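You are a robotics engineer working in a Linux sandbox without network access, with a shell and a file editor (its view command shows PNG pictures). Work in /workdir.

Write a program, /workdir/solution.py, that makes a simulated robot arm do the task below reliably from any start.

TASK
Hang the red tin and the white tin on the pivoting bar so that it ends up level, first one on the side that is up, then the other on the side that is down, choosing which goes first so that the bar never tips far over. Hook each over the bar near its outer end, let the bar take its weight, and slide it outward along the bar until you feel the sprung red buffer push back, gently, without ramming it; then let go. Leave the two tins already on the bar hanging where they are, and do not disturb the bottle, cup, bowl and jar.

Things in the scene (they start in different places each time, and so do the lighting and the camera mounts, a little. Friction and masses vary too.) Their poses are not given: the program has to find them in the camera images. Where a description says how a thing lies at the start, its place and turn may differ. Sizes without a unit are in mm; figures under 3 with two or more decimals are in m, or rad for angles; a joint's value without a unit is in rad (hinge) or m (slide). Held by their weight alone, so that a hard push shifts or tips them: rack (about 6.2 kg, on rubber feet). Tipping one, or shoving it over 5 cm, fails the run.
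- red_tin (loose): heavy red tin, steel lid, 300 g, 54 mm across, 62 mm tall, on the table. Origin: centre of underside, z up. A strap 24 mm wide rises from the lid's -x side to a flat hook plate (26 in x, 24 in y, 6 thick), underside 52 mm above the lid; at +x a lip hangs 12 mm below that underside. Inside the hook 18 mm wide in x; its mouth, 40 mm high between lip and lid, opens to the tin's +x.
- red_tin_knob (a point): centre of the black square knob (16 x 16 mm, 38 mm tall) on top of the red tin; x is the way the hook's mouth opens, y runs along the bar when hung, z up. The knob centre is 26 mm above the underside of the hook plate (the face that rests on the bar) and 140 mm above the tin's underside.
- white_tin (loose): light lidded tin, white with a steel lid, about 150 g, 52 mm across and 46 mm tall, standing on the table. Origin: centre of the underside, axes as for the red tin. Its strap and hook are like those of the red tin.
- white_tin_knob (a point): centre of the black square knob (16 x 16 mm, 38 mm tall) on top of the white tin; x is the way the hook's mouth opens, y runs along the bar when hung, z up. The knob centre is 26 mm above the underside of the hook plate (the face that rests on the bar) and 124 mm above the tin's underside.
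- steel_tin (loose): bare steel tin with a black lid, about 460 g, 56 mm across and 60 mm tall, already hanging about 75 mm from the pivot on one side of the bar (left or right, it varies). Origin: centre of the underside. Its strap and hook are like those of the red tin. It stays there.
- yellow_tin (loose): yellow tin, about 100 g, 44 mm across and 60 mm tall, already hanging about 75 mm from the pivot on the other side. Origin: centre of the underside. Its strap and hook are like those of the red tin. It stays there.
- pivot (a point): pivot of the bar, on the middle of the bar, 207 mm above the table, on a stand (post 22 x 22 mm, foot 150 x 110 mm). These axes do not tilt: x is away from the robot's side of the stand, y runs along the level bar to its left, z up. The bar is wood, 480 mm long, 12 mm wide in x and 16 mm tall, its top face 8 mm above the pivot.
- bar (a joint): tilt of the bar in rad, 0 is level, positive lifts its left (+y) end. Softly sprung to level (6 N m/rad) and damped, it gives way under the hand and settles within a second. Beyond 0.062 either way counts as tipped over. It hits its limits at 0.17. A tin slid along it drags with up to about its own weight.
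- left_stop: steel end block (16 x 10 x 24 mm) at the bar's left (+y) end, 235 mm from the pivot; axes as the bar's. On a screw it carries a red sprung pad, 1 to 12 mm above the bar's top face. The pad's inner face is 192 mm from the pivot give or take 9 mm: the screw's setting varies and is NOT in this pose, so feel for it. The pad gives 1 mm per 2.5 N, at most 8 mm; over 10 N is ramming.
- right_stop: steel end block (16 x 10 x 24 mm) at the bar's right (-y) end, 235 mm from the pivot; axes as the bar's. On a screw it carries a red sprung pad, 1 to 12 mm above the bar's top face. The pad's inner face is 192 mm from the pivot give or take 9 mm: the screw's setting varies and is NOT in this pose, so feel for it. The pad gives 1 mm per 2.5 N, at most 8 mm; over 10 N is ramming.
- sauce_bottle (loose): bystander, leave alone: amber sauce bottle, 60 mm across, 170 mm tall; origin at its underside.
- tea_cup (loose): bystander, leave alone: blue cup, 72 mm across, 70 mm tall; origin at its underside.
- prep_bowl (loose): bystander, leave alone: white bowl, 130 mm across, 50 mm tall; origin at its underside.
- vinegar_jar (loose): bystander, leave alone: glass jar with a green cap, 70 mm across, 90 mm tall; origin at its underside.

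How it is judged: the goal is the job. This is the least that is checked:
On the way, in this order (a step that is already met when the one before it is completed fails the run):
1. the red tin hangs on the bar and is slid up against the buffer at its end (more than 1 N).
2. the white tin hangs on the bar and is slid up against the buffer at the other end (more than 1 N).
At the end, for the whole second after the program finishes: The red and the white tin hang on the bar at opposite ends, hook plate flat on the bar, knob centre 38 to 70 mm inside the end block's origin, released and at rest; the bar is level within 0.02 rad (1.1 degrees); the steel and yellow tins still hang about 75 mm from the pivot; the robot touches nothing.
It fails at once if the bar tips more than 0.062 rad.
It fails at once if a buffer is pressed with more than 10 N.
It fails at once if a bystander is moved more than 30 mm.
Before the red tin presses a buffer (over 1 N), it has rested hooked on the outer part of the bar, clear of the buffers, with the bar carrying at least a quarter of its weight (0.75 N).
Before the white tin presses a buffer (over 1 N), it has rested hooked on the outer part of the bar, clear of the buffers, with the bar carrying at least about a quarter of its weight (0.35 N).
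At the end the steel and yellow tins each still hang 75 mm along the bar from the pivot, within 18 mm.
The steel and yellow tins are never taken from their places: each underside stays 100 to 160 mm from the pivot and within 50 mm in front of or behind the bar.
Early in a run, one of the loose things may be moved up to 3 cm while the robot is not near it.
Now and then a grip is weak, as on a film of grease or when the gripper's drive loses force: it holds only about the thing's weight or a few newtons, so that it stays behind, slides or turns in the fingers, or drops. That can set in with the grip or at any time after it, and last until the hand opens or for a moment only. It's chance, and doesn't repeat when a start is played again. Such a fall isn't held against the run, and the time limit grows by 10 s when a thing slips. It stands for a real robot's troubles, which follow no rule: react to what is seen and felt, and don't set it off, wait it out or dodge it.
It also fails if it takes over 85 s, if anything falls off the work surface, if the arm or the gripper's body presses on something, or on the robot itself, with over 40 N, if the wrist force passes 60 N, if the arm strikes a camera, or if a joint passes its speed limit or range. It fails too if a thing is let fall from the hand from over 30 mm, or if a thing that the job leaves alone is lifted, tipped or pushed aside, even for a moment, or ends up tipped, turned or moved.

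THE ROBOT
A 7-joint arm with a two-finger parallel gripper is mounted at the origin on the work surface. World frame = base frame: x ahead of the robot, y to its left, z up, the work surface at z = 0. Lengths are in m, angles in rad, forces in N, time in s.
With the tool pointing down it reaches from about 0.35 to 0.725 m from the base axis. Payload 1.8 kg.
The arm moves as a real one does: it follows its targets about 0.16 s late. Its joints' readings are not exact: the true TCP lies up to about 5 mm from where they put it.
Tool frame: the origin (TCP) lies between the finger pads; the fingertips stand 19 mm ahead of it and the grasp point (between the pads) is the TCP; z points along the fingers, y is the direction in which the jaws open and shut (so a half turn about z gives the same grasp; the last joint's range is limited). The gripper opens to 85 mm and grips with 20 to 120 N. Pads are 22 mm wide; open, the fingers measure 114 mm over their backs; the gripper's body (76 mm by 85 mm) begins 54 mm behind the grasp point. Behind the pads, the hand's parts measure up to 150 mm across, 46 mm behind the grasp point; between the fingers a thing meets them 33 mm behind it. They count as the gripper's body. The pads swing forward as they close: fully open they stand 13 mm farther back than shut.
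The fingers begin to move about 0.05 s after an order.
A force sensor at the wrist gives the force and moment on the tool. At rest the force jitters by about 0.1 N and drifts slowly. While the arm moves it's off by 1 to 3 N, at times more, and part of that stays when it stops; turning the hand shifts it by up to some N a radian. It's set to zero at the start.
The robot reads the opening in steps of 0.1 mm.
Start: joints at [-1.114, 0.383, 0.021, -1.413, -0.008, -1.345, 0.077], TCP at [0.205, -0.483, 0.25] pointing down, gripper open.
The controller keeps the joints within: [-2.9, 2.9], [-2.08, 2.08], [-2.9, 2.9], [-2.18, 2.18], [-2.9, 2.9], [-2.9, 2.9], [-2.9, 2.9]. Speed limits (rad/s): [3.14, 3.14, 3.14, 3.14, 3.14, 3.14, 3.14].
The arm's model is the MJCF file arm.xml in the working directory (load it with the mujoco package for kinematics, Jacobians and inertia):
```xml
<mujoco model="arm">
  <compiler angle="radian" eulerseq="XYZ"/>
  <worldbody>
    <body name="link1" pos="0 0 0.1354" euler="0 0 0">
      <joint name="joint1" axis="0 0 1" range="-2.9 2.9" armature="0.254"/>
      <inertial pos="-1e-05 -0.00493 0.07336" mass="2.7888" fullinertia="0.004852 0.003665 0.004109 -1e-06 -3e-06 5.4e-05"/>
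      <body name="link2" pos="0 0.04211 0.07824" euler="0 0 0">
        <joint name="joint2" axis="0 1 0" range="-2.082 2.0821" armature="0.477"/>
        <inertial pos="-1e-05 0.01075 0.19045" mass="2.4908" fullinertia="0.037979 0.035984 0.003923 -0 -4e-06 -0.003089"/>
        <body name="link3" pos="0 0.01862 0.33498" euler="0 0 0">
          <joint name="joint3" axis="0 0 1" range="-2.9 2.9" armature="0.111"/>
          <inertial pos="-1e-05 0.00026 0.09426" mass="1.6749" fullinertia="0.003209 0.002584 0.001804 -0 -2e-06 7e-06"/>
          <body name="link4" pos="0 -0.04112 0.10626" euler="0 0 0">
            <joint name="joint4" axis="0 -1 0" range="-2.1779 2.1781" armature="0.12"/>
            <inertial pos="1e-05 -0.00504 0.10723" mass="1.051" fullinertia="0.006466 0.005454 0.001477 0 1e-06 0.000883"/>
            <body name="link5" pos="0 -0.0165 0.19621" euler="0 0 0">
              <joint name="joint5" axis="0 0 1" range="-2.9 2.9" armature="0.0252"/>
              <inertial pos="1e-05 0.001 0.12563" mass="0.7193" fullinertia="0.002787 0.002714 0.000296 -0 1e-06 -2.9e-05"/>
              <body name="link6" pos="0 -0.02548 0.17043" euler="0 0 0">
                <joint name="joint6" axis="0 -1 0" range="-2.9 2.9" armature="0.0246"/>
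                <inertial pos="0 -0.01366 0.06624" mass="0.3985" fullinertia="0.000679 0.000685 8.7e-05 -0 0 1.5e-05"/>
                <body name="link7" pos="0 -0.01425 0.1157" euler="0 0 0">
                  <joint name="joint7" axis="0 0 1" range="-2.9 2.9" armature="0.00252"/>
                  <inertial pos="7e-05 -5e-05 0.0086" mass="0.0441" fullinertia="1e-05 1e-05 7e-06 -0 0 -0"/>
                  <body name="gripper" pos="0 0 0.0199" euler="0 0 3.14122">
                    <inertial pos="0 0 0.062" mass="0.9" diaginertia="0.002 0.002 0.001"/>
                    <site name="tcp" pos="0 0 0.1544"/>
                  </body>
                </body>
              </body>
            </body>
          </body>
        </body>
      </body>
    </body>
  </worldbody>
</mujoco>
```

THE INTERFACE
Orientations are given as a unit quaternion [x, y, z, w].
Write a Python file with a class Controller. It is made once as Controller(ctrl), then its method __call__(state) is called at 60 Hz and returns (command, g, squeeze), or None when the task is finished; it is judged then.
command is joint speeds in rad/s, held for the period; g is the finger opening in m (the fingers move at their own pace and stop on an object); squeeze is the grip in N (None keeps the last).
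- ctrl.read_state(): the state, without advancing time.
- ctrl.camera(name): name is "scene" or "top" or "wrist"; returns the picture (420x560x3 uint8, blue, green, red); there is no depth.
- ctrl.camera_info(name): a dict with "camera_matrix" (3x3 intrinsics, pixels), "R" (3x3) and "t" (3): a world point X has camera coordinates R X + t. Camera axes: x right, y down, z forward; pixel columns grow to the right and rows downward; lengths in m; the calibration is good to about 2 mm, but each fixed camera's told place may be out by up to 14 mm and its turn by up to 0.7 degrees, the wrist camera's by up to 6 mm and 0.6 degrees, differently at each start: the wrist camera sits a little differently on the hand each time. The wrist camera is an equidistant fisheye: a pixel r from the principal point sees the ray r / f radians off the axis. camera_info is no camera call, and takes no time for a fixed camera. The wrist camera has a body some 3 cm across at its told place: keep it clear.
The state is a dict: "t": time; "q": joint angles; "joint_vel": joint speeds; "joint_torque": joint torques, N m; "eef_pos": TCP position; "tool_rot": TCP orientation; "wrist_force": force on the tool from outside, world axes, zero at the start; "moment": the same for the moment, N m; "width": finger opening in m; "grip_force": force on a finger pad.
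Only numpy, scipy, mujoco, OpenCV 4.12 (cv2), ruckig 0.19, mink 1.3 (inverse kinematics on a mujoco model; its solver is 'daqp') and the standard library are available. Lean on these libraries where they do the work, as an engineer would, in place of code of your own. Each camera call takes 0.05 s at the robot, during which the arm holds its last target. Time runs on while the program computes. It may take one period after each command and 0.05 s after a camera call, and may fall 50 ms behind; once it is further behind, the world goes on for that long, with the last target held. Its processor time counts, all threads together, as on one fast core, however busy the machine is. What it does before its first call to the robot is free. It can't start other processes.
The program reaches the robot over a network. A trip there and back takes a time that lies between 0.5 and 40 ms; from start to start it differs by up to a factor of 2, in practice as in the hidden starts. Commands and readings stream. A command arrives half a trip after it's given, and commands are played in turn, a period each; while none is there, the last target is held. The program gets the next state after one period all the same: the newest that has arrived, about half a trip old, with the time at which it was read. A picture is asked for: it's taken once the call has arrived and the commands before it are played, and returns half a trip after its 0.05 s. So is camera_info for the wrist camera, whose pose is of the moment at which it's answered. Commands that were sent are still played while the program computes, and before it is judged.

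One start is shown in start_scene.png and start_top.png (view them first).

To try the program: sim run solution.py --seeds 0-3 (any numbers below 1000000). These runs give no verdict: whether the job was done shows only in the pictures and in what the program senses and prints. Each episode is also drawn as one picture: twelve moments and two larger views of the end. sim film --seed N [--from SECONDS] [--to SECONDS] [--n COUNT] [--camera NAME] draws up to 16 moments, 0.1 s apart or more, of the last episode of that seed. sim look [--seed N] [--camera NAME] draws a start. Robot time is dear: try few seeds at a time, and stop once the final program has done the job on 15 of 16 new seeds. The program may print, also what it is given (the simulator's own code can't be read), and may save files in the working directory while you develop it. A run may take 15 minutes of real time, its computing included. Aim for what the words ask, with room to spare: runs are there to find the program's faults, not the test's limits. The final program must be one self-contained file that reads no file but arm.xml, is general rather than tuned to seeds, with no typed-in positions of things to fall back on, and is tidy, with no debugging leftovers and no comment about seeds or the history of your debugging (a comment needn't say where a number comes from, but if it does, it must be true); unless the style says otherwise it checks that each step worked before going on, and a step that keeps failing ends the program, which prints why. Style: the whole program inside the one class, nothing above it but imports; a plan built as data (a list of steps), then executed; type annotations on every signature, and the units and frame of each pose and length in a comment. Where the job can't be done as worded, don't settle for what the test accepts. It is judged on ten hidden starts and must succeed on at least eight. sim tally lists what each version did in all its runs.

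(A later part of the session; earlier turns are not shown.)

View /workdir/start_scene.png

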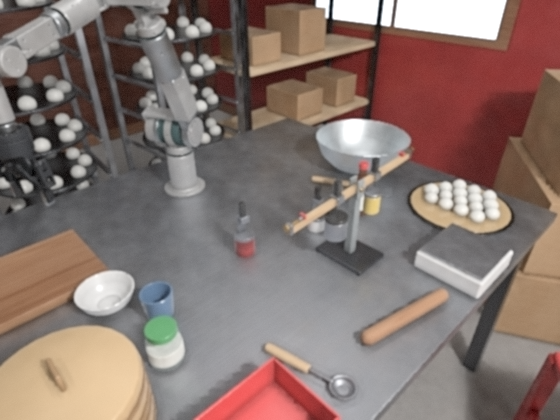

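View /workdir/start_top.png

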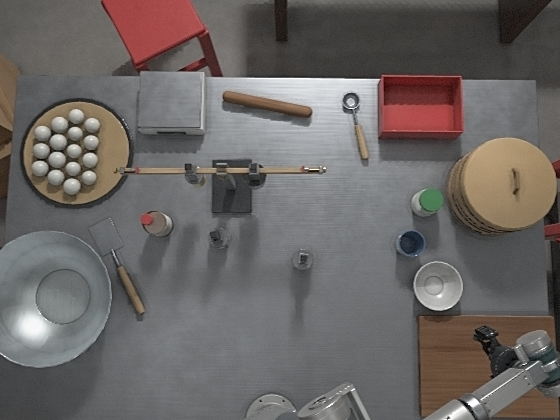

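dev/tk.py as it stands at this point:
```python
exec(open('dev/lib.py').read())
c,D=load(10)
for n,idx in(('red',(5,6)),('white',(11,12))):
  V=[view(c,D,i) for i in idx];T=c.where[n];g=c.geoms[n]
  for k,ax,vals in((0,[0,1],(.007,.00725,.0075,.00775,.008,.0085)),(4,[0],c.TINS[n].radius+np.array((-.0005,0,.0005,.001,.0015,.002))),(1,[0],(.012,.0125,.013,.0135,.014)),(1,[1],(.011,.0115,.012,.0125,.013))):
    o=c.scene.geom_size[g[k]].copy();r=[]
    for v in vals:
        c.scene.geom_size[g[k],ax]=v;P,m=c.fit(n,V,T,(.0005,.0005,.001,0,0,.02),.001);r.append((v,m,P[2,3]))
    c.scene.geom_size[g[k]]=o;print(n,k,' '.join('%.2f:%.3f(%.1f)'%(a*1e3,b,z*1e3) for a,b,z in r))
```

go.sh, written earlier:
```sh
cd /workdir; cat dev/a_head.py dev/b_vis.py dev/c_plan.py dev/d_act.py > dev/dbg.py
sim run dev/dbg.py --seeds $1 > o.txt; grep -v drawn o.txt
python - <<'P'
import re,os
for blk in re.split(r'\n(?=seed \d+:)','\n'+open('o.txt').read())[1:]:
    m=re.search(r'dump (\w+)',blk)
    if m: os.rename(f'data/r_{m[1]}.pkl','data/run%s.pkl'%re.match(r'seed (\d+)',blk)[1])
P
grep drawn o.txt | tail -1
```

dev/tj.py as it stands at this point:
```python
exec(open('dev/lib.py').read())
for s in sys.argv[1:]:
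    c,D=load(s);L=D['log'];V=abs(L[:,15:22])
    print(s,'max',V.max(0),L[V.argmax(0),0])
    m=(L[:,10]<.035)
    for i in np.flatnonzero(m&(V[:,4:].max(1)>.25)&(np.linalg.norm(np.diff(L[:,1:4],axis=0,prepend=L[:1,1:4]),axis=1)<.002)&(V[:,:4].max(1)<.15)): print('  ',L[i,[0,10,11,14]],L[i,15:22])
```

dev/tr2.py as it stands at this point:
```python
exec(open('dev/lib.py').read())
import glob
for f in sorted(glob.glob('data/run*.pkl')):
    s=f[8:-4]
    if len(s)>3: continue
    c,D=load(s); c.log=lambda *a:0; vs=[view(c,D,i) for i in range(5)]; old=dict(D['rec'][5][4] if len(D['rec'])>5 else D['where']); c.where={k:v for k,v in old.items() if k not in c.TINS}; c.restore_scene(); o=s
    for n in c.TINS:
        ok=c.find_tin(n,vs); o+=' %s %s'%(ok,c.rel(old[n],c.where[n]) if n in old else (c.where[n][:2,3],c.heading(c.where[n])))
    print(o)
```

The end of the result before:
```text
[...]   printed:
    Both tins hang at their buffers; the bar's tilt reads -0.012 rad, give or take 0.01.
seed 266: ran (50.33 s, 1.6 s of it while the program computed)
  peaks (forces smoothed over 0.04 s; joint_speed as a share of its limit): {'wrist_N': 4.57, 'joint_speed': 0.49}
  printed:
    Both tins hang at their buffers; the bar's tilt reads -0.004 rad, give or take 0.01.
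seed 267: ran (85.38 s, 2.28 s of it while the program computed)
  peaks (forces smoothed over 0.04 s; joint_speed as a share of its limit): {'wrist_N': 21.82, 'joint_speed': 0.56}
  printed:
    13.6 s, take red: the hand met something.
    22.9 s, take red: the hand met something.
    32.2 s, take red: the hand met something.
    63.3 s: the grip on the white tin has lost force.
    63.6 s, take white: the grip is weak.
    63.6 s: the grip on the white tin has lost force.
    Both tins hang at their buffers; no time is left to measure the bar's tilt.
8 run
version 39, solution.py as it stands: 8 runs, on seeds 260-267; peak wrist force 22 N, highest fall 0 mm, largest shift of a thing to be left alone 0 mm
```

```bash
cd /workdir; sim film --seed 267 --from 10.5 --to 14.5 --n 12 --camera wrist; ls -t pics | head -3; bash dev/go.sh 267,261 | grep -Ev '^ *[0-9.]+ (mouth|bar|votes|buffer|eased|grip) '
```

```text
picture: /workdir/pics/part_7_267.png
part_7_267.png
film_132_267.png
film_132_266.png
seed 267: ran (53.07 s, 1.68 s of it while the program computed)
  peaks (forces smoothed over 0.04 s; joint_speed as a share of its limit): {'wrist_N': 5.33, 'joint_speed': 0.49}
  printed:
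    8.0 mount [-5.4113  2.6807  0.2546] bar [ 0.662  -0.091   0.2071] -0.1274 0.0419 0.5234 [-0.193, 0.19]
    8.0 red found [ 0.3955 -0.2294  0.1099] 0.0858 0.303 5
    8.0 rel [-0.2467 -0.1712]
    8.0 white found [0.5634 0.0319 0.0985] 0.2105 0.3015 5
    8.0 rel [-0.1134  0.1094]
    8.0 plan red lean 0.2 turn -0.0 [[0.395, -0.229, 0.31], [0.395, -0.229, 0.193], [0.396, -0.229, 0.134], [0.396, -0.229, 0.299], [0.633, 0.073, 0.3], [0.633, 0.073, 0.244]]
    10.2 look d[-1.4 -0.7 0.0]mm r[0.000 0.000 -0.308] 0.2745 0.1141
    11.5 look d[0.3 -1.0 0.0]mm r[0.000 0.000 0.024] 0.2448 0.1141
    11.5 knob d[1.6 -2.2 0.0]mm r[0.000 0.000 0.245] 0.2615
    13.3 at grasp d[0.2 -0.1 -0.0]mm r[-0.001 0.001 -0.001] [ 0.4005 -0.5334  3.1419]
    13.6 closed 0.016 21.9033 [ 0.427  -0.4432  4.936 ]
    13.6 seated d[-1.2 -0.4 0.0]mm r[-0.000 -0.010 -0.008] 0.3307
    14.6 lifted [ 0.0654 -0.0971 -6.3602]
    20.4 engaged [-0.3701  0.1005 -0.4578] d[0.3 0.0 5.3]mm r[-0.000 -0.001 0.001]
    21.8 loaded [-0.3213 -0.4063  2.5542] 2.5
    25.8 pressed 3.1455 drag 0.5439 past 0.0023 [-1.6291 -3.5937  1.885 ]
    28.6 on bar d[-1.8 1.3 -1.7]mm r[-0.000 -0.011 -0.023] 0.3013
    28.6 plan white lean 0.2 turn -0.0 [[0.563, 0.032, 0.31], [0.563, 0.032, 0.177], [0.563, 0.032, 0.118], [0.563, 0.032, 0.239], [0.563, 0.032, 0.239], [0.563, -0.241, 0.244], [0.592, -0.245, 0.244], [0.592, -0.245, 0.244]]
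    30.4 look d[-2.3 -1.2 0.0]mm r[0.000 0.000 -0.179] 0.2654 0.0981
    31.8 look d[-0.0 -0.7 0.0]mm r[0.000 0.000 -0.008] 0.2407 0.0981
    31.8 knob d[1.9 -1.3 0.0]mm r[0.000 0.000 0.093] 0.3002
    33.8 at grasp d[-0.4 -0.6 0.6]mm r[-0.000 0.000 -0.001] [ 0.5061 -0.8442  0.1359]
    34.1 closed 0.0155 23.1487 [ 0.7811 -0.5693  0.9036]
    34.1 seated d[-1.4 1.3 0.0]mm r[0.000 -0.009 -0.020] 0.3204
    35.1 lifted [-0.0763  0.2541 -2.0648]
    41.1 engaged [-0.266  -0.4515 -0.008 ] d[0.3 0.2 5.1]mm r[-0.000 -0.001 -0.000]
    42.2 loaded [-0.3066 -0.1519  1.3847] 1.4
    46.1 pressed 3.7945 drag 0.1631 past 0.0007 [-0.586   4.1284  1.5164]
    49.0 on bar d[-0.5 0.2 0.2]mm r[0.000 0.002 -0.027] 0.3324
    Both tins hang at their buffers; the bar's tilt reads +0.014 rad, give or take 0.01.
    dump f91b93
seed 261: ran (72.03 s, 2.08 s of it while the program computed)
  peaks (forces smoothed over 0.04 s; joint_speed as a share of its limit): {'wrist_N': 15.74, 'joint_speed': 0.49}
  printed:
    8.0 mount [-0.6189 -1.522  -1.348 ] bar [ 0.5149 -0.087   0.2062] -0.0852 -0.0428 0.4089 [-0.202, 0.182]
    8.0 red found [0.5945 0.1734 0.1101] 0.5371 0.3328 3
    8.0 rel [0.0572 0.2662]
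    8.0 white found [ 0.4103 -0.2365  0.0973] -0.0006 0.2231 5
    8.0 rel [-0.0914 -0.1579]
    8.0 aside white [ 0.39   -0.15    0.1172]
    8.0 plan white lean 0.2 turn -0.0 [[0.409, -0.237, 0.31], [0.409, -0.237, 0.176], [0.41, -0.237, 0.117], [0.41, -0.237, 0.239], [0.39, -0.15, 0.24], [0.39, -0.15, 0.117]]
    10.3 look d[1.0 -5.5 0.0]mm r[0.000 0.000 -0.088] 0.3633 0.0972
    11.6 look d[-0.2 -0.9 0.0]mm r[0.000 0.000 -0.057] 0.383 0.0972
    11.6 knob d[-1.0 -0.0 0.0]mm r[0.000 0.000 -0.087] 0.2826
    12.7 at grasp d[-0.1 -0.1 0.1]mm r[0.001 0.001 0.001] [ 1.0323 -1.7155 -0.0163]
    13.0 closed 0.016 23.8024 [ 1.1192 -1.839   0.0939]
    13.1 seated d[-0.1 -0.2 -0.0]mm r[0.000 -0.002 0.046] 0.3608
    13.9 lifted [-0.0969 -0.0294 -1.2775]
    20.1 stands [ 0.394  -0.1503  0.0972] -0.1205 0.3151
    20.1 plan red lean -0.1 turn 0.0 [[0.595, 0.173, 0.31], [0.595, 0.173, 0.192], [0.594, 0.173, 0.133], [0.604, 0.179, 0.361], [0.468, 0.191, 0.361], [0.421, -0.25, 0.36], [0.451, -0.253, 0.36], [0.451, -0.253, 0.244]]
    21.8 look d[-2.3 -2.0 0.0]mm r[0.000 0.000 -0.043] 0.3708 0.1132
    23.1 look d[0.5 0.1 0.0]mm r[0.000 0.000 -0.005] 0.3671 0.1132
    23.1 knob d[-0.0 -0.6 0.0]mm r[0.000 0.000 0.055] 0.3743
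    24.9 at grasp d[0.0 -0.5 0.1]mm r[-0.001 0.001 -0.002] [ 2.0458 -2.1618  0.2212]
    25.2 closed 0.0155 22.9703 [ 2.2554 -2.0772  1.2786]
    25.3 seated d[0.3 -0.2 -0.0]mm r[-0.000 -0.008 -0.044] 0.3683
    26.2 lifted [ 0.3784 -0.0941 -1.9894]
    26.3 s, take red: the grip is weak.
    27.0 s: the grip on the red tin has lost force.
    28.2 plan red lean -0.1 turn 0.0 [[0.595, 0.17, 0.31], [0.595, 0.17, 0.192], [0.594, 0.17, 0.133], [0.604, 0.175, 0.361], [0.468, 0.187, 0.361], [0.421, -0.25, 0.36], [0.451, -0.253, 0.36], [0.451, -0.253, 0.244]]
    28.8 look d[-1.0 0.9 0.0]mm r[0.000 0.000 0.010] 0.334 0.1132
    30.1 look d[0.5 -0.5 0.0]mm r[0.000 0.000 0.005] 0.357 0.1132
    30.1 knob d[-0.1 -0.3 0.0]mm r[0.000 0.000 0.019] 0.3679
    32.0 at grasp d[-0.0 -0.5 0.2]mm r[-0.000 0.001 -0.001] [ 2.4231 -1.8248  0.517 ]
    32.2 closed 0.0155 23.1025 [ 2.568  -1.8875  1.2791]
    32.3 seated d[0.6 -0.3 0.0]mm r[-0.000 -0.002 -0.037] 0.3666
    33.3 lifted [-0.2576 -0.3989 -2.9854]
    40.6 engaged [-0.036  -0.0263  0.168 ] d[0.5 1.2 5.2]mm r[-0.001 -0.001 0.001]
    42.1 loaded [0.3225 0.5359 3.0092] 2.5
    46.0 pressed 3.3743 drag 0.7549 past 0.002 [-0.7799  4.3382  2.878 ]
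    48.5 on bar d[-3.2 -0.1 -0.9]mm r[0.000 -0.011 -0.010] 0.4109
    48.5 plan white lean 0.2 turn -0.0 [[0.394, -0.15, 0.31], [0.394, -0.15, 0.176], [0.394, -0.15, 0.117], [0.394, -0.15, 0.239], [0.394, -0.15, 0.239], [0.448, 0.07, 0.243], [0.478, 0.067, 0.243], [0.478, 0.067, 0.243]]
    50.0 look d[0.3 0.8 0.0]mm r[0.000 0.000 -0.020] 0.3048 0.0972
    51.3 look d[0.5 -0.9 0.0]mm r[0.000 0.000 -0.030] 0.2677 0.0972
    51.3 knob d[-1.5 -0.8 0.0]mm r[0.000 0.000 -0.035] 0.2788
    53.2 at grasp d[-0.1 0.4 0.1]mm r[-0.001 0.001 -0.003] [ 0.6756 -1.7078  1.7903]
    53.5 closed 0.0155 22.8679 [ 0.9955 -1.9754  2.8373]
    53.5 seated d[-1.4 0.5 -0.0]mm r[-0.000 -0.000 -0.002] 0.3029
    54.5 lifted [ 0.2686  0.531  -3.0311]
    59.9 engaged [-0.3425 -0.715  -0.0078] d[-0.5 2.5 5.4]mm r[-0.000 -0.001 0.003]
    61.0 loaded [ 0.1722 -0.3736  1.5375] 1.4
    65.3 pressed 4.1947 drag 0.7425 past 0.0045 [-1.3189 -4.8812  0.7166]
    68.1 on bar d[0.9 1.5 0.4]mm r[-0.000 -0.003 -0.030] 0.3305
    Both tins hang at their buffers; the bar's tilt reads +0.014 rad, give or take 0.01.
    dump 3dc637
2 run
seed 267 drawn, picture: /workdir/pics/film_134_267.png
```

View /workdir/pics/part_7_267.png

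```bash
cd /workdir; cat > dev/t267.py <<'P'
exec(open('dev/lib.py').read())
c,D=load(267); L=D['log']
m=(L[:,0]>11.9)&(L[:,0]<13.7); print(L[m][::3][:,[0,6,7,8,9,10,11]])
L=pickle.load(open('data/run261.pkl','rb'))['log']; F=np.linalg.norm(L[:,7:10],axis=1); i=F.argmax(); print(L[i-40:i+30:4][:,[0,4,5,6,7,8,9,10,11]])
R=D['rec']; ims=[]
for i,r in enumerate(R):
    if 10<r[3]<12:
        v=view(c,D,i); T=R[i+1][4].get('red',None)
        if T is None: T=R[i+1][1]@R[i+1][6]
        u=c.project(v,T[None,:3,3])[0]
        ims+= [draw(c,v,[],u,60,4,1.5),draw(c,v,[('red',T)],u,60,4,1.5)]
cv2.imwrite('j.png',np.vstack([np.hstack(ims[:2]),np.hstack(ims[2:4])]))
P
python dev/t267.py
```

View /workdir/j.png

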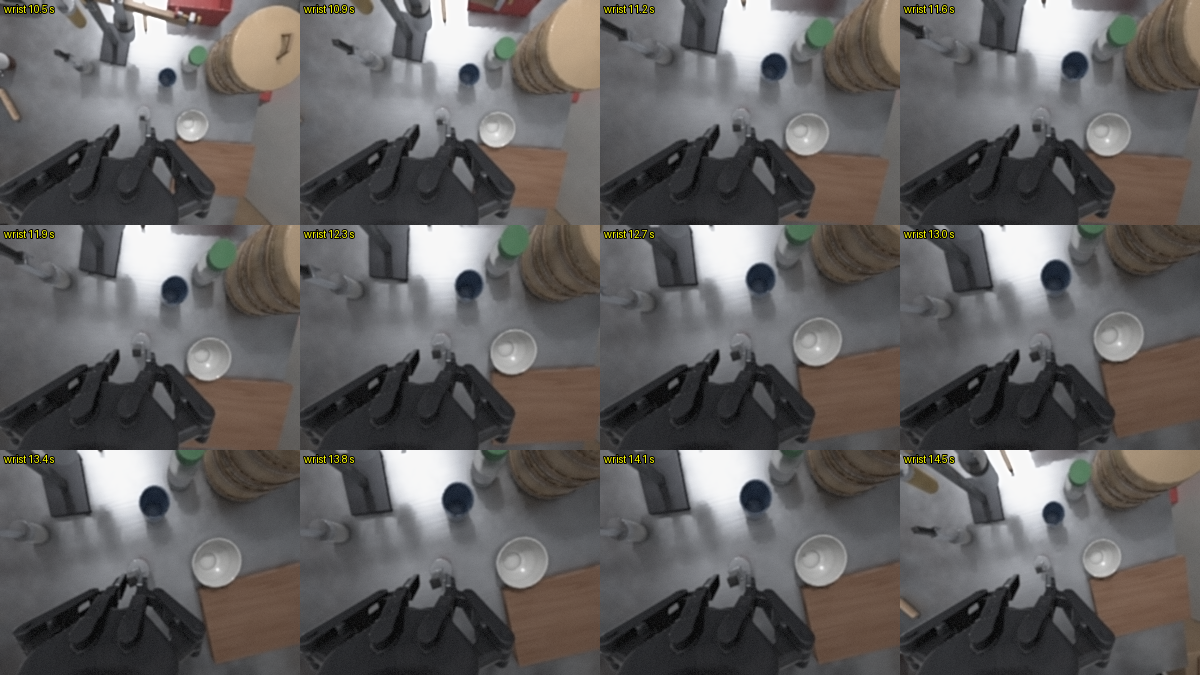

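```text
[[11.9167  0.174   0.8666  0.1735  0.223   0.042   0.    ]
 [11.9667  0.1716  0.9212 -0.4917 -0.2535  0.042   0.    ]
 [12.0167  0.1703  0.3345 -0.8535 -0.3379  0.042   0.    ]
 [12.0667  0.1696  0.0526 -0.6053 -0.0585  0.0415  0.    ]
 [12.1167  0.1692  0.1151 -0.6451  0.0055  0.0349  0.    ]
 [12.1667  0.1688  0.4181 -0.6624  0.0664  0.0275  0.    ]
 [12.2167  0.1682  0.8112 -0.8601 -0.2231  0.0202  0.    ]
 [12.2667  0.1676  1.1601 -0.6376 -0.3541  0.019   0.    ]
 [12.3167  0.1668  0.6386 -1.0553  0.0594  0.0189  0.    ]
 [12.3667  0.166   0.3405 -1.0581 -0.2119  0.0187  0.    ]
 [12.4167  0.1652  0.9524 -0.7497 -0.0181  0.0185  0.    ]
 [12.4667  0.1644  0.5464 -0.7597 -0.2917  0.0184  0.    ]
 [12.5167  0.1636  0.6127 -0.9323 -0.1178  0.0181  0.    ]
 [12.5667  0.1628  0.279  -0.0813 -0.2943  0.0179  0.    ]
 [12.6167  0.162  -0.1628 -0.9254  0.2497  0.0177  0.    ]
 [12.6667  0.1612  0.0275 -0.6648  0.1269  0.0175  0.0474]
 [12.7167  0.1605 -0.397  -0.5553  1.6437  0.0174  0.7975]
 [12.7667  0.1601  0.153  -0.5448  2.5747  0.0172  1.1466]
 [12.8167  0.1593  0.5571 -0.9474  2.1649  0.017   1.087 ]
 [12.8667  0.1585  0.172  -0.5412  2.1129  0.017   1.1334]
 [12.9167  0.1577  0.2602 -1.0693  2.2255  0.017   1.2035]
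 [12.9667  0.1569  0.4274 -1.0422  2.2033  0.017   1.2654]
 [13.0167  0.1561  0.487  -0.7729  2.7917  0.017   1.332 ]
 [13.0667  0.1552  0.4751 -0.7009  3.0399  0.017   1.3978]
 [13.1167  0.1544 -0.0098 -0.7582  3.2581  0.017   1.4621]
 [13.1667  0.1539  0.14   -0.689   2.967   0.017   1.5142]
 [13.2167  0.1535  0.5343 -0.3626  3.122   0.017   1.5485]
 [13.2667  0.1533  0.4937 -0.5208  3.1209  0.017   1.5707]
 [13.3167  0.1532  0.3156 -0.4711  3.1568  0.017   1.5786]
 [13.3667  0.1531  0.5059 -0.6097  3.2802  0.017   1.5743]
 [13.4167  0.1532  0.3645 -1.5608  3.1304  0.0159 22.007 ]
 [13.4667  0.1532  0.225  -0.4766  5.0867  0.0159 21.9047]
 [13.5167  0.1532  0.3083 -0.4585  5.3482  0.0159 21.9435]
 [13.5667  0.1532  0.3927 -0.3993  5.1852  0.0159 21.914 ]]
[[17.5583  0.3892 -0.1496  0.1465  0.4966 -1.6824 -0.9795  0.0159 23.6579]
 [17.625   0.3892 -0.1496  0.1449  0.6312 -1.9914 -1.2411  0.0159 23.6577]
 [17.6917  0.3892 -0.1497  0.1432  0.2096 -2.0401 -1.3588  0.0159 23.6599]
 [17.7583  0.3891 -0.1498  0.1416  0.4085 -1.9639 -1.1273  0.0159 23.6596]
 [17.825   0.3891 -0.1499  0.14    0.9429 -1.9962 -1.3788  0.0159 23.6589]
 [17.8917  0.3891 -0.1499  0.1384  1.1625 -1.9502 -0.7998  0.0159 23.659 ]
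 [17.9583  0.389  -0.15    0.1368  0.7932 -1.7304 -0.826   0.0159 23.6594]
 [18.025   0.3894 -0.1501  0.1358 -0.0158 -1.4726  4.4908  0.0159 24.0677]
 [18.0917  0.3903 -0.1505  0.1358 -2.468  -0.9346 13.2067  0.0159 24.9568]
 [18.1583  0.3909 -0.1508  0.1358 -2.1645 -0.2654 14.2111  0.0159 24.0894]
 [18.225   0.3912 -0.1508  0.1357 -2.4518 -0.0744 15.6829  0.0159 21.4875]
 [18.2917  0.3913 -0.1509  0.135   2.5029 -1.9602 -0.1085  0.0184  0.0005]
 [18.3583  0.3893 -0.1501  0.1327  0.252  -1.3938 -0.806   0.0281  0.    ]
 [18.425   0.389  -0.1505  0.1324  0.8095 -1.7055 -0.5688  0.038   0.    ]
 [18.4917  0.3889 -0.1506  0.1322  1.3813 -2.1464 -0.0104  0.0419  0.    ]
 [18.5583  0.3888 -0.1505  0.1321  1.2416 -1.7859 -0.0507  0.042   0.    ]
 [18.625   0.3888 -0.1506  0.1321  1.221  -1.9638 -0.0296  0.042   0.    ]
 [18.6917  0.3888 -0.1505  0.1321  1.4853 -1.7597  0.0885  0.042   0.    ]]
```

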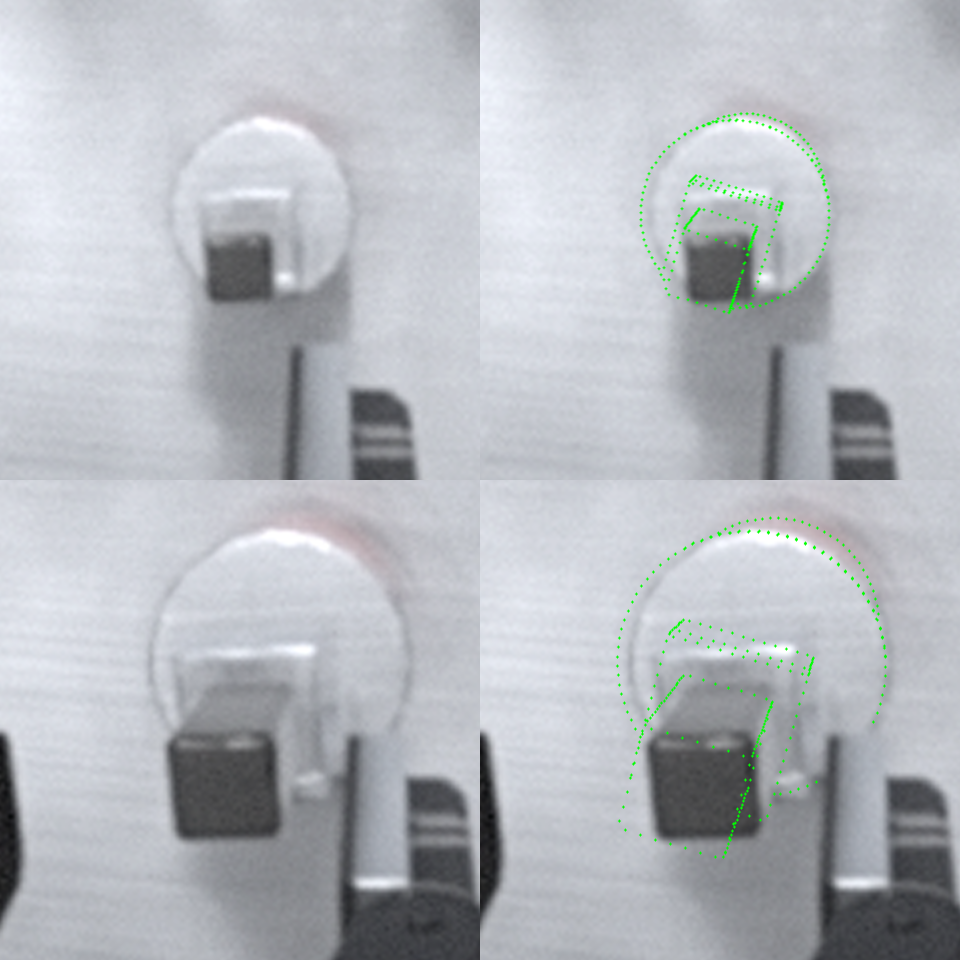

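```bash
cd /workdir; grep -n "def " dev/b_vis.py; sed -n '/def build_scene/,/def place/p' dev/b_vis.py; sed -n '/    def outline/,/def calibrate/p' dev/b_vis.py; sed -n '/def level_spread/,/^$/p' dev/b_vis.py
```

```text
4:    def pose(xyz: Sequence[float] = (0, 0, 0), yaw: float = 0.0, pitch: float = 0.0, roll: float = 0.0) -> np.ndarray:
12:    def shifted(pose: np.ndarray, offset: Sequence[float]) -> np.ndarray:
19:    def heading(pose: np.ndarray) -> float:
23:    def build_scene(self) -> mujoco.MjModel:
29:        def box(centre: Sequence[float], half: Sequence[float], group: int = 0, name: str = "") -> str:
33:        def can(centre: Sequence[float], radius: float, height: float, group: int = 0) -> str:
37:        def knob(y: float, z: float, group: int) -> str:
40:        def tin(y: float, z: float, radius: float, height: float, group: int) -> str:
72:    def place(self, name: str, pose: np.ndarray) -> None:
79:    def set_fingers(self, width: float) -> None:
86:    def restore_scene(self) -> None:
91:    def outline(self, name: str, spacing: float) -> tuple[np.ndarray, np.ndarray]:
115:    def edge_field(image: np.ndarray) -> np.ndarray:
125:    def make_view(self, picture: np.ndarray, hand: np.ndarray, width: float) -> View:
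130:    def project(self, view: View, points: np.ndarray) -> np.ndarray:
138:    def cast(self, view: View, rays: np.ndarray, last_group: int) -> np.ndarray:
147:    def visible(self, view: View, points: np.ndarray) -> np.ndarray:
155:    def mask_known(self, views: Sequence[View]) -> None:
166:    def fit(self, name: str, views: Sequence[View], pose: np.ndarray, spread: Sequence[float],
216:    def calibrate(self, views: Sequence[View]) -> None:
224:    def plan_views(self, views: Sequence[View], height: float) -> Iterator[tuple[np.ndarray, np.ndarray]]:
234:    def spot_map(self, views: Sequence[View], height: float, tint: Sequence[float], size: float) -> np.ndarray:
245:    def ring_map(self, views: Sequence[View], radius: float, height: float) -> np.ndarray:
258:    def peaks(self, scores: np.ndarray, count: int) -> list[tuple[float, float]]:
264:    def find_rack(self, views: Sequence[View]) -> float:
292:    def find_buffer(self, views: Sequence[View], side: int) -> np.ndarray:
303:    def find_bystanders(self, views: Sequence[View]) -> None:
313:    def standing_height(self, name: str) -> float:
318:    def toppled(pose: np.ndarray) -> bool:
322:    def resting(self, name: str, pose: np.ndarray) -> np.ndarray:
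331:    def level_spread(pose: np.ndarray, distance: float, turn: float) -> np.ndarray:
336:    def search_table(self, name: str, views: Sequence[View]) -> tuple[np.ndarray, float]:
356:    def strap_evidence(self, name: str, view: View, pose: np.ndarray) -> float:
378:    def find_tin(self, name: str, views: Sequence[View]) -> bool:
401:    def find_toppled(self, name: str, views: Sequence[View]) -> bool:
427:    def colour_agrees(self, name: str, views: Sequence[View], pose: np.ndarray) -> bool:
435:        def redness(view: Controller.View, points: np.ndarray) -> np.ndarray:
    def build_scene(self) -> mujoco.MjModel:
        """Shapes of the hand and of the things, each in its own frame, for sight lines and clearances.

        Geom group 0 is exact, and its edges are matched to pictures; group 1 is rough, and only hides
        things; group 2 is oversize, and group 3 holds the camera: these only take up room.
        """
        def box(centre: Sequence[float], half: Sequence[float], group: int = 0, name: str = "") -> str:
            return '<geom type="box" pos="%g %g %g" size="%g %g %g" group="%d" name="%s"/>' % (
                *centre, *half, group, name)

        def can(centre: Sequence[float], radius: float, height: float, group: int = 0) -> str:
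            return '<geom type="cylinder" pos="%g %g %g" size="%g %g" group="%d"/>' % (
                *centre, radius, height / 2, group)

        def knob(y: float, z: float, group: int) -> str:
            return box((0, y, z + 0.026), (0.0076, 0.0076, 0.019), group)  # dark, it looks a little undersize

        def tin(y: float, z: float, radius: float, height: float, group: int) -> str:
            return (knob(y, z, group)
                    + box((0, y, z + 0.003), (0.013, 0.012, 0.003), group)
                    + box((0.011, y, z - 0.006), (0.002, 0.012, 0.006), group)
                    + box((-0.011, y, z - self.HOOK_RISE / 2), (0.002, 0.012, self.HOOK_RISE / 2), group)
                    + can((0, y, z - self.HOOK_RISE - 0.001), radius + 0.0013, 0.002, group)
                    + can((0, y, z - self.HOOK_RISE - height / 2 - 0.001), radius, height - 0.002, group))

        bodies = {name: tin(0, 0, size.radius, size.height, 0) for name, size in self.TINS.items()}
        bodies.update({name: can((0, 0, height / 2), radius, height, 2)
                       for name, (radius, height) in self.BYSTANDERS.items()})
        bodies["knob"] = knob(0, 0, 0)
        bodies["bottle"] += can((0, 0, 0.059), 0.030, 0.118, 2) + can((0, 0, 0.123), 0.024, 0.01, 2)
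        bodies["stand"] = (box((0, 0, 0.006), (0.075, 0.055, 0.006), 1) + box((0, 0, 0.1), (0.011, 0.011, 0.09), 1)
                           + box((0, 0, 0.205), (0.016, 0.012, 0.025), 1))
        bodies["bar"] = box((0, 0, 0), (0.006, 0.24, 0.008))
        bodies["hand"] = "".join((
            box((0, 0, -0.036), (0.014, 0.054, 0.014), 2), box((0, 0, -0.055), (0.014, 0.063, 0.01), 2),  # links
            box((0, 0, -0.047), (0.0195, 0.036, 0.013), 2), box((0, 0, -0.08), (0.0195, 0.07, 0.02), 1),
            box((0, 0, -0.063), (0.028, 0.0425, 0.009), 2), box((0, 0, -0.113), (0.038, 0.0425, 0.047), 2),  # body
            can((0, 0, -0.245), 0.045, 0.17, 2),  # wrist
            box((0.065, 0.005, -0.133), (0.035, 0.042, 0.027), 3)))  # camera
        for side in (-1, 1):
            bodies["bar"] += (box((0, side * 0.235, 0.008), (0.008, 0.005, 0.012))
                              + box((0, side * 0.225, 0.014), (0.005, 0.032, 0.005), 2)
                              + tin(side * 0.075, self.BAR_TOP, 0.028, 0.060, 1))
            bodies[f"buffer{side}"] = box((0, side * 0.003, 0.0145), (0.008, 0.003, 0.0055))
            bodies["hand"] += (box((0, side * 0.046, 0), (0.011, 0.00375, 0.01875), 0, f"pad{side}")
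                               + box((0, side * 0.054, 0), (0.008, 0.0035, 0.022), 1, f"finger{side}"))
        return mujoco.MjModel.from_xml_string("<mujoco><worldbody>%s</worldbody></mujoco>" % "".join(
            f'<body name="{name}" mocap="true" pos="0 0 -2">{geoms}</body>' for name, geoms in bodies.items()))

    def place(self, name: str, pose: np.ndarray) -> None:
    def outline(self, name: str, spacing: float) -> tuple[np.ndarray, np.ndarray]:
        """Points along a body's exact edges and the edges' directions, in the body's frame."""
        points, directions = [], []
        for geom in map(self.scene.geom, self.geoms[name]):
            if geom.group[0] != 0:
                continue
            if geom.type[0] == mujoco.mjtGeom.mjGEOM_CYLINDER:
                angle = np.linspace(0, 2 * np.pi, int(2 * np.pi * geom.size[0] / spacing), endpoint=False)
                for z in (-geom.size[1], geom.size[1]):
                    points.append(geom.pos + np.c_[geom.size[0] * np.cos(angle), geom.size[0] * np.sin(angle),
                                                   np.full_like(angle, z)])
                    directions.append(np.c_[-np.sin(angle), np.cos(angle), 0 * angle])
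                continue
            for axis, a, b in itertools.product(range(3), (-1, 1), (-1, 1)):
                count = int(2 * geom.size[axis] / spacing)
                along = (np.arange(count) + 0.5) * 2 / max(count, 1) - 1
                unit = np.roll(np.c_[along, np.full(count, a), np.full(count, b)], axis, axis=1)
                points.append(geom.pos + unit * geom.size)
                directions.append(np.tile(np.eye(3)[axis], (count, 1)))
        return np.vstack(points), np.vstack(directions)

    # ------------------------------------------------------------------ vision

    @staticmethod
    def edge_field(image: np.ndarray) -> np.ndarray:
        """Strength and direction of the edges of a log-colour picture (see View.edges)."""
        mix = np.array([[1 / 3, 1 / 3, 1 / 3], [-0.7, 0, 0.7], [0, -0.7, 0.7]], np.float32)
        smooth = cv2.GaussianBlur(cv2.transform(image, mix), (0, 0), 0.7)
        gx, gy = (cv2.Sobel(smooth, -1, *order, scale=1 / 8) for order in ((1, 0), (0, 1)))
        xx, yy, xy = (cv2.transform(product, np.ones((1, 3), np.float32)) for product in (gx * gx, gy * gy, gx * gy))
        size = np.sqrt(xx + yy) + 1e-6
        scale = 1 / (size * (size + 0.02))
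        return cv2.merge([(xx - yy) * scale, 2 * xy * scale])

    def make_view(self, picture: np.ndarray, hand: np.ndarray, width: float) -> View:
        """A view from a wrist picture taken at the given tool pose and finger opening."""
        image = np.log(picture.astype(np.float32) + 25)
        return self.View(hand, width, image, self.edge_field(image))

    def project(self, view: View, points: np.ndarray) -> np.ndarray:
        """Pixels of world points in the wrist fisheye."""
        camera = (view.hand @ self.mount).astype(points.dtype)
        rays = (points - camera[:3, 3]) @ camera[:3, :3]
        radius = np.sqrt(rays[..., 0] ** 2 + rays[..., 1] ** 2) + 1e-9
        scale = self.lens[0, 0] * np.arctan2(radius, rays[..., 2]) / radius
        return (rays[..., :2] * scale[..., None] + self.lens[:2, 2]).astype(points.dtype)

    def cast(self, view: View, rays: np.ndarray, last_group: int) -> np.ndarray:
        """Distance from the camera to the scene model along unit rays in world axes; inf if nothing is hit."""
        self.set_fingers(view.width)
        self.place("hand", view.hand)
        hit, distance = np.zeros(len(rays), np.int32), np.zeros(len(rays))
        mujoco.mj_multiRay(self.scene, self.layout, (view.hand @ self.mount)[:3, 3].copy(), rays.ravel(),
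                           (np.arange(6) <= last_group).astype(np.uint8), True, -1, hit, distance, None, len(rays), 3.0)
        return np.where(hit < 0, np.inf, distance)

    def visible(self, view: View, points: np.ndarray) -> np.ndarray:
        """Which world points lie in the picture with nothing of the scene model in front of them."""
        sight = points - (view.hand @ self.mount)[:3, 3]
        reach = np.linalg.norm(sight, axis=1)
        pixels = self.project(view, points)
        inside = np.all((pixels > 3) & (pixels < np.array(view.image.shape[1::-1]) - 4), axis=1)
        return inside & (self.cast(view, sight / reach[:, None], 1) > reach - 0.001)

    def mask_known(self, views: Sequence[View]) -> None:
        """Marks in each view the pixels that show nothing now standing in the scene model."""
        size = views[0].image.shape[1::-1]
        columns, rows = np.meshgrid(np.arange(1.5, size[0], 4), np.arange(1.5, size[1], 4))
        offset = (np.c_[columns.ravel(), rows.ravel()] - self.lens[:2, 2]) / self.lens[0, 0]
        angle = np.linalg.norm(offset, axis=1, keepdims=True)
        rays = np.c_[offset * np.sinc(angle / np.pi), np.cos(angle)]  # camera axes
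        for view in views:
            distance = self.cast(view, rays @ (view.hand @ self.mount)[:3, :3].T, 2).reshape(rows.shape)
            view.unknown = cv2.erode(cv2.resize(np.isinf(distance).astype(np.float32), size), np.ones((7, 7)))

    def fit(self, name: str, views: Sequence[View], pose: np.ndarray, spread: Sequence[float],
            spacing: float = 0.003, rounds: int = 3, centre: Sequence[float] = (0, 0, 0)) -> tuple[np.ndarray, float]:
        """Moves a body from a first guess until its edges lie on those in the pictures.

        spread is how far off the guess may be along and about the body's own x, y and z (0 holds that
        axis), turning about `centre` in the body's frame. Returns the pose and its match: the mean
        edge strength under the visible edges.
        """
        points, directions = self.outline(name, spacing)
        sigma = np.array(spread, float)
        steps = np.arange(-40, 41, dtype=np.float32) / 2  # pixels across an edge
        score = 0.0
        for _ in range(rounds):
            self.place(name, pose)
            world = points @ pose[:3, :3].T + pose[:3, 3]
            profiles, slopes = [], []
            for view in views:
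                seen = self.visible(view, world)
                if not seen.any():
                    continue
                pixels = self.project(view, world[seen])
                jacobian = (self.project(view, world[seen, None] + 1e-5 * pose[:3, :3].T) - pixels[:, None]) / 1e-5
                tangent = np.einsum("pi,pij->pj", directions[seen], jacobian)
                length = np.linalg.norm(tangent, axis=1, keepdims=True)
                normal = tangent[:, ::-1] * (1, -1) / length
                slope = np.einsum("pij,pj->pi", jacobian, normal)
                line = (pixels[:, None] + steps[:, None] * normal[:, None]).astype(np.float32)
                field = cv2.remap(view.edges, line, None, cv2.INTER_LINEAR)
                doubled = np.c_[normal[:, 0] ** 2 - normal[:, 1] ** 2, 2 * normal[:, 0] * normal[:, 1]]
                foreshortening = length / np.linalg.norm(jacobian, axis=1).mean(axis=1, keepdims=True)
                profiles.append(np.einsum("psj,pj->ps", field, doubled * foreshortening))
                slopes.append(np.c_[slope, np.cross(points[seen] - centre, slope)])
            if not profiles:
                return pose, 0.0
            profile, slope = np.vstack(profiles).astype(np.float32), 2 * np.vstack(slopes).astype(np.float32)
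            row_centres = np.arange(len(profile)) * len(steps) + len(steps) // 2
            best = np.zeros(6)
            for _ in range(3):
                blur = np.clip(0.2 * np.median(np.linalg.norm(slope * sigma, axis=1)), 0.7, 3.0)
                table = gaussian_filter1d(profile, blur, axis=1).ravel()
                trials = best + sigma * self.scatter
                offsets = np.rint(trials.astype(np.float32) @ slope.T).clip(-40, 40).astype(np.int32)
                scores = table[row_centres + offsets].mean(axis=1)
                ranked = np.argsort(-scores)
                best, score = np.average(trials[ranked[:4]], axis=0, weights=(4, 2, 1, 1)), float(scores[ranked[0]])
                sigma *= 0.68
            pose = pose @ self.pose(best[:3] + centre, best[5], best[4], best[3]) @ self.pose(np.negative(centre))
        self.place(name, pose)
        return pose, score

    def calibrate(self, views: Sequence[View]) -> None:
    def level_spread(pose: np.ndarray, distance: float, turn: float) -> np.ndarray:
        """The spread for fitting a body at a pose that can only shift on the level and turn about the vertical."""
        vertical = abs(pose[2, :3]).round()
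        return np.r_[distance * (1 - vertical), turn * vertical]
```

```bash
cd /workdir; cat > dev/tk.py <<'P'
exec(open('dev/lib.py').read())
import glob,os,re
ims=[]
fs=sorted(glob.glob('data/run*.pkl'),key=os.path.getmtime)[-22:]
for f in fs:
    s=re.findall(r'\d+',f)[0]; c,D=load(s); R=D['rec']
    for i in range(1,len(R)-2):
        if len(R[i])<7 or not(R[i+1][2]<0.025 and 0.035<R[i][2]<0.05 and R[i+2][5]): continue
        name=R[i+2][5]; v=view(c,D,i); pose=R[i+1][4][name]
        c.place(name,c.PARKED)
        sight=pose[:3,3]-(v.hand@c.mount)[:3,3]
        if -sight[2]<0.87*np.linalg.norm(sight) or c.toppled(pose): continue
        old=[];new=[]
        for d in(0,-.25,.25):
            p=pose@c.pose(yaw=d)
            k,m=c.fit('knob',[v],p,c.level_spread(p,.001,.07),.001,4); old.append((c.heading(np.linalg.inv(pose)@k),m))
            t=time.time()
            k2,_=max((c.fit('knob',[v],p@c.pose(yaw=y),c.level_spread(p,.002,.06),.001,2) for y in(-.3,-.15,0,.15,.3)),key=lambda r:r[1])
            k2,m2=c.fit('knob',[v],k2,c.level_spread(p,.0007,.04),.001,3); new.append((c.heading(np.linalg.inv(pose)@k2),m2)); t=time.time()-t
            if d==0: K,K2=k,k2
        print(s,name,'old',np.array(old).T.round(2).tolist(),'new',np.array(new).T.round(2).tolist(),'%.3f'%t)
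        u=c.project(v,(K2@(0,0,.04,1))[None,:3])[0]
        im=draw(c,v,[('knob',K2)],u,24,4,1.5); cv2.putText(im,s+name,(2,12),0,.45,(0,0,255)); ims.append(im)
while len(ims)%8: ims.append(0*ims[0])
cv2.imwrite('j.png',np.vstack([np.hstack(ims[k:k+8]) for k in range(0,len(ims),8)]))
P
python dev/tk.py
```

View /workdir/j.png

```text
102 red old [[0.01, 0.01, 0.02], [0.32, 0.32, 0.32]] new [[-0.01, -0.0, -0.0], [0.32, 0.32, 0.32]] 0.042
102 white old [[0.02, 0.01, 0.02], [0.3, 0.29, 0.3]] new [[0.01, 0.0, 0.02], [0.3, 0.3, 0.3]] 0.045
103 red old [[0.04, 0.02, 0.05], [0.33, 0.32, 0.32]] new [[0.04, 0.05, 0.03], [0.33, 0.33, 0.33]] 0.037
103 white old [[-0.06, -0.1, -0.03], [0.28, 0.26, 0.28]] new [[-0.05, -0.06, -0.05], [0.28, 0.28, 0.28]] 0.034
104 red old [[-0.05, -0.05, -0.05], [0.32, 0.31, 0.32]] new [[-0.06, -0.06, -0.05], [0.32, 0.32, 0.32]] 0.030
104 white old [[-0.03, -0.05, -0.03], [0.32, 0.32, 0.32]] new [[-0.03, -0.04, -0.03], [0.33, 0.32, 0.33]] 0.032
105 red old [[-0.03, -0.05, -0.02], [0.33, 0.33, 0.33]] new [[-0.05, -0.04, -0.03], [0.34, 0.34, 0.34]] 0.044
105 white old [[-0.06, -0.05, -0.05], [0.28, 0.28, 0.28]] new [[-0.06, -0.05, -0.05], [0.28, 0.28, 0.28]] 0.042
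27 white old [[0.04, 0.01, 0.05], [0.25, 0.25, 0.25]] new [[0.02, 0.03, 0.03], [0.26, 0.26, 0.26]] 0.041
27 white old [[-0.04, -0.02, -0.02], [0.28, 0.28, 0.28]] new [[-0.02, -0.02, -0.03], [0.29, 0.28, 0.28]] 0.029
27 white old [[0.01, 0.03, 0.07], [0.29, 0.29, 0.28]] new [[0.02, 0.02, 0.01], [0.29, 0.29, 0.29]] 0.028
27 white old [[0.02, 0.01, 0.03], [0.31, 0.31, 0.31]] new [[0.01, 0.02, 0.01], [0.31, 0.31, 0.31]] 0.032
9104 red old [[-0.05, -0.04, -0.03], [0.31, 0.31, 0.31]] new [[-0.03, -0.04, -0.05], [0.32, 0.32, 0.31]] 0.030
9105 red old [[-0.06, -0.06, -0.04], [0.32, 0.32, 0.32]] new [[-0.07, -0.06, -0.06], [0.33, 0.33, 0.33]] 0.043
9105 white old [[-0.05, -0.06, -0.05], [0.27, 0.27, 0.27]] new [[-0.05, -0.04, -0.04], [0.28, 0.28, 0.27]] 0.039
9105 white old [[-0.04, -0.03, -0.03], [0.31, 0.31, 0.31]] new [[-0.05, -0.05, -0.03], [0.32, 0.31, 0.31]] 0.040
9205 red old [[-0.02, -0.03, -0.02], [0.33, 0.33, 0.34]] new [[-0.02, -0.02, -0.01], [0.34, 0.34, 0.34]] 0.045
9205 red old [[0.01, 0.02, 0.03], [0.31, 0.31, 0.31]] new [[0.01, 0.01, 0.02], [0.31, 0.31, 0.31]] 0.042
9205 white old [[-0.04, -0.06, -0.04], [0.28, 0.27, 0.28]] new [[-0.05, -0.04, -0.05], [0.28, 0.28, 0.28]] 0.044
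9204 red old [[-0.06, -0.06, -0.04], [0.3, 0.3, 0.3]] new [[-0.05, -0.07, -0.05], [0.3, 0.31, 0.31]] 0.045
9204 white old [[-0.04, -0.03, -0.02], [0.33, 0.33, 0.33]] new [[-0.04, -0.04, -0.04], [0.34, 0.34, 0.34]] 0.042
41 white old [[0.06, 0.03, 0.07], [0.33, 0.33, 0.33]] new [[0.05, 0.05, 0.06], [0.34, 0.33, 0.34]] 0.029
41 red old [[-0.03, -0.03, -0.03], [0.3, 0.3, 0.3]] new [[-0.03, -0.03, -0.03], [0.31, 0.31, 0.31]] 0.037
41 white old [[0.04, 0.03, 0.06], [0.29, 0.29, 0.3]] new [[0.05, 0.03, 0.04], [0.3, 0.3, 0.3]] 0.030
206 red old [[-0.03, -0.04, -0.02], [0.33, 0.33, 0.32]] new [[-0.03, -0.03, -0.03], [0.33, 0.33, 0.33]] 0.027
206 red old [[-0.01, -0.01, -0.02], [0.33, 0.33, 0.33]] new [[-0.02, -0.01, -0.02], [0.33, 0.33, 0.33]] 0.031
206 white old [[0.04, 0.03, 0.04], [0.28, 0.28, 0.28]] new [[0.04, 0.02, 0.04], [0.29, 0.29, 0.29]] 0.035
214 red old [[-0.1, -0.11, 0.04], [0.22, 0.22, 0.2]] new [[-0.13, -0.12, -0.12], [0.23, 0.23, 0.23]] 0.048
214 red old [[0.0, -0.12, 0.06], [0.23, 0.21, 0.2]] new [[-0.02, -0.05, -0.06], [0.24, 0.23, 0.23]] 0.046
214 white old [[-0.04, -0.03, -0.05], [0.25, 0.25, 0.24]] new [[-0.05, -0.05, -0.05], [0.25, 0.25, 0.25]] 0.038
4 red old [[-0.03, -0.02, -0.05], [0.23, 0.23, 0.22]] new [[-0.02, -0.05, -0.03], [0.23, 0.23, 0.23]] 0.039
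9304 red old [[-0.05, -0.01, -0.03], [0.24, 0.24, 0.24]] new [[-0.05, -0.03, -0.04], [0.24, 0.25, 0.24]] 0.037
9304 white old [[-0.07, -0.06, -0.06], [0.27, 0.27, 0.27]] new [[-0.07, -0.07, -0.06], [0.27, 0.28, 0.27]] 0.031
231 red old [[-0.0, -0.03, 0.01], [0.3, 0.3, 0.3]] new [[-0.02, -0.02, -0.02], [0.31, 0.31, 0.31]] 0.030
231 white old [[-0.03, -0.07, 0.02], [0.25, 0.23, 0.26]] new [[-0.03, -0.01, -0.03], [0.25, 0.26, 0.25]] 0.032
240 white old [[0.08, 0.03, 0.1], [0.29, 0.27, 0.29]] new [[0.09, 0.1, 0.1], [0.29, 0.29, 0.29]] 0.032
254 red old [[0.03, -0.06, 0.05], [0.28, 0.26, 0.29]] new [[0.04, 0.04, 0.03], [0.28, 0.28, 0.29]] 0.031
254 white old [[0.01, 0.01, 0.03], [0.3, 0.3, 0.3]] new [[0.0, 0.01, 0.02], [0.3, 0.3, 0.3]] 0.032
256 white old [[0.01, -0.01, 0.01], [0.24, 0.24, 0.24]] new [[0.01, 0.01, 0.01], [0.24, 0.25, 0.25]] 0.032
232 red old [[-0.13, -0.07, -0.06], [0.22, 0.23, 0.23]] new [[-0.03, -0.03, -0.03], [0.26, 0.26, 0.26]] 0.029
232 white old [[0.02, 0.01, 0.02], [0.35, 0.35, 0.35]] new [[0.03, 0.02, 0.01], [0.35, 0.35, 0.35]] 0.030
267 red old [[0.24, -0.13, 0.31], [0.26, 0.11, 0.28]] new [[0.31, 0.3, 0.3], [0.28, 0.28, 0.28]] 0.030
267 white old [[0.09, 0.04, 0.09], [0.3, 0.28, 0.3]] new [[0.09, 0.09, 0.09], [0.3, 0.3, 0.3]] 0.031
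261 red old [[0.06, 0.02, 0.06], [0.37, 0.37, 0.37]] new [[0.05, 0.05, 0.04], [0.38, 0.38, 0.38]] 0.031
261 red old [[0.02, 0.01, 0.01], [0.37, 0.37, 0.37]] new [[0.01, 0.01, 0.01], [0.37, 0.37, 0.37]] 0.030
261 white old [[-0.04, -0.05, -0.04], [0.28, 0.28, 0.28]] new [[0.05, -0.05, -0.02], [0.29, 0.28, 0.28]] 0.031
```

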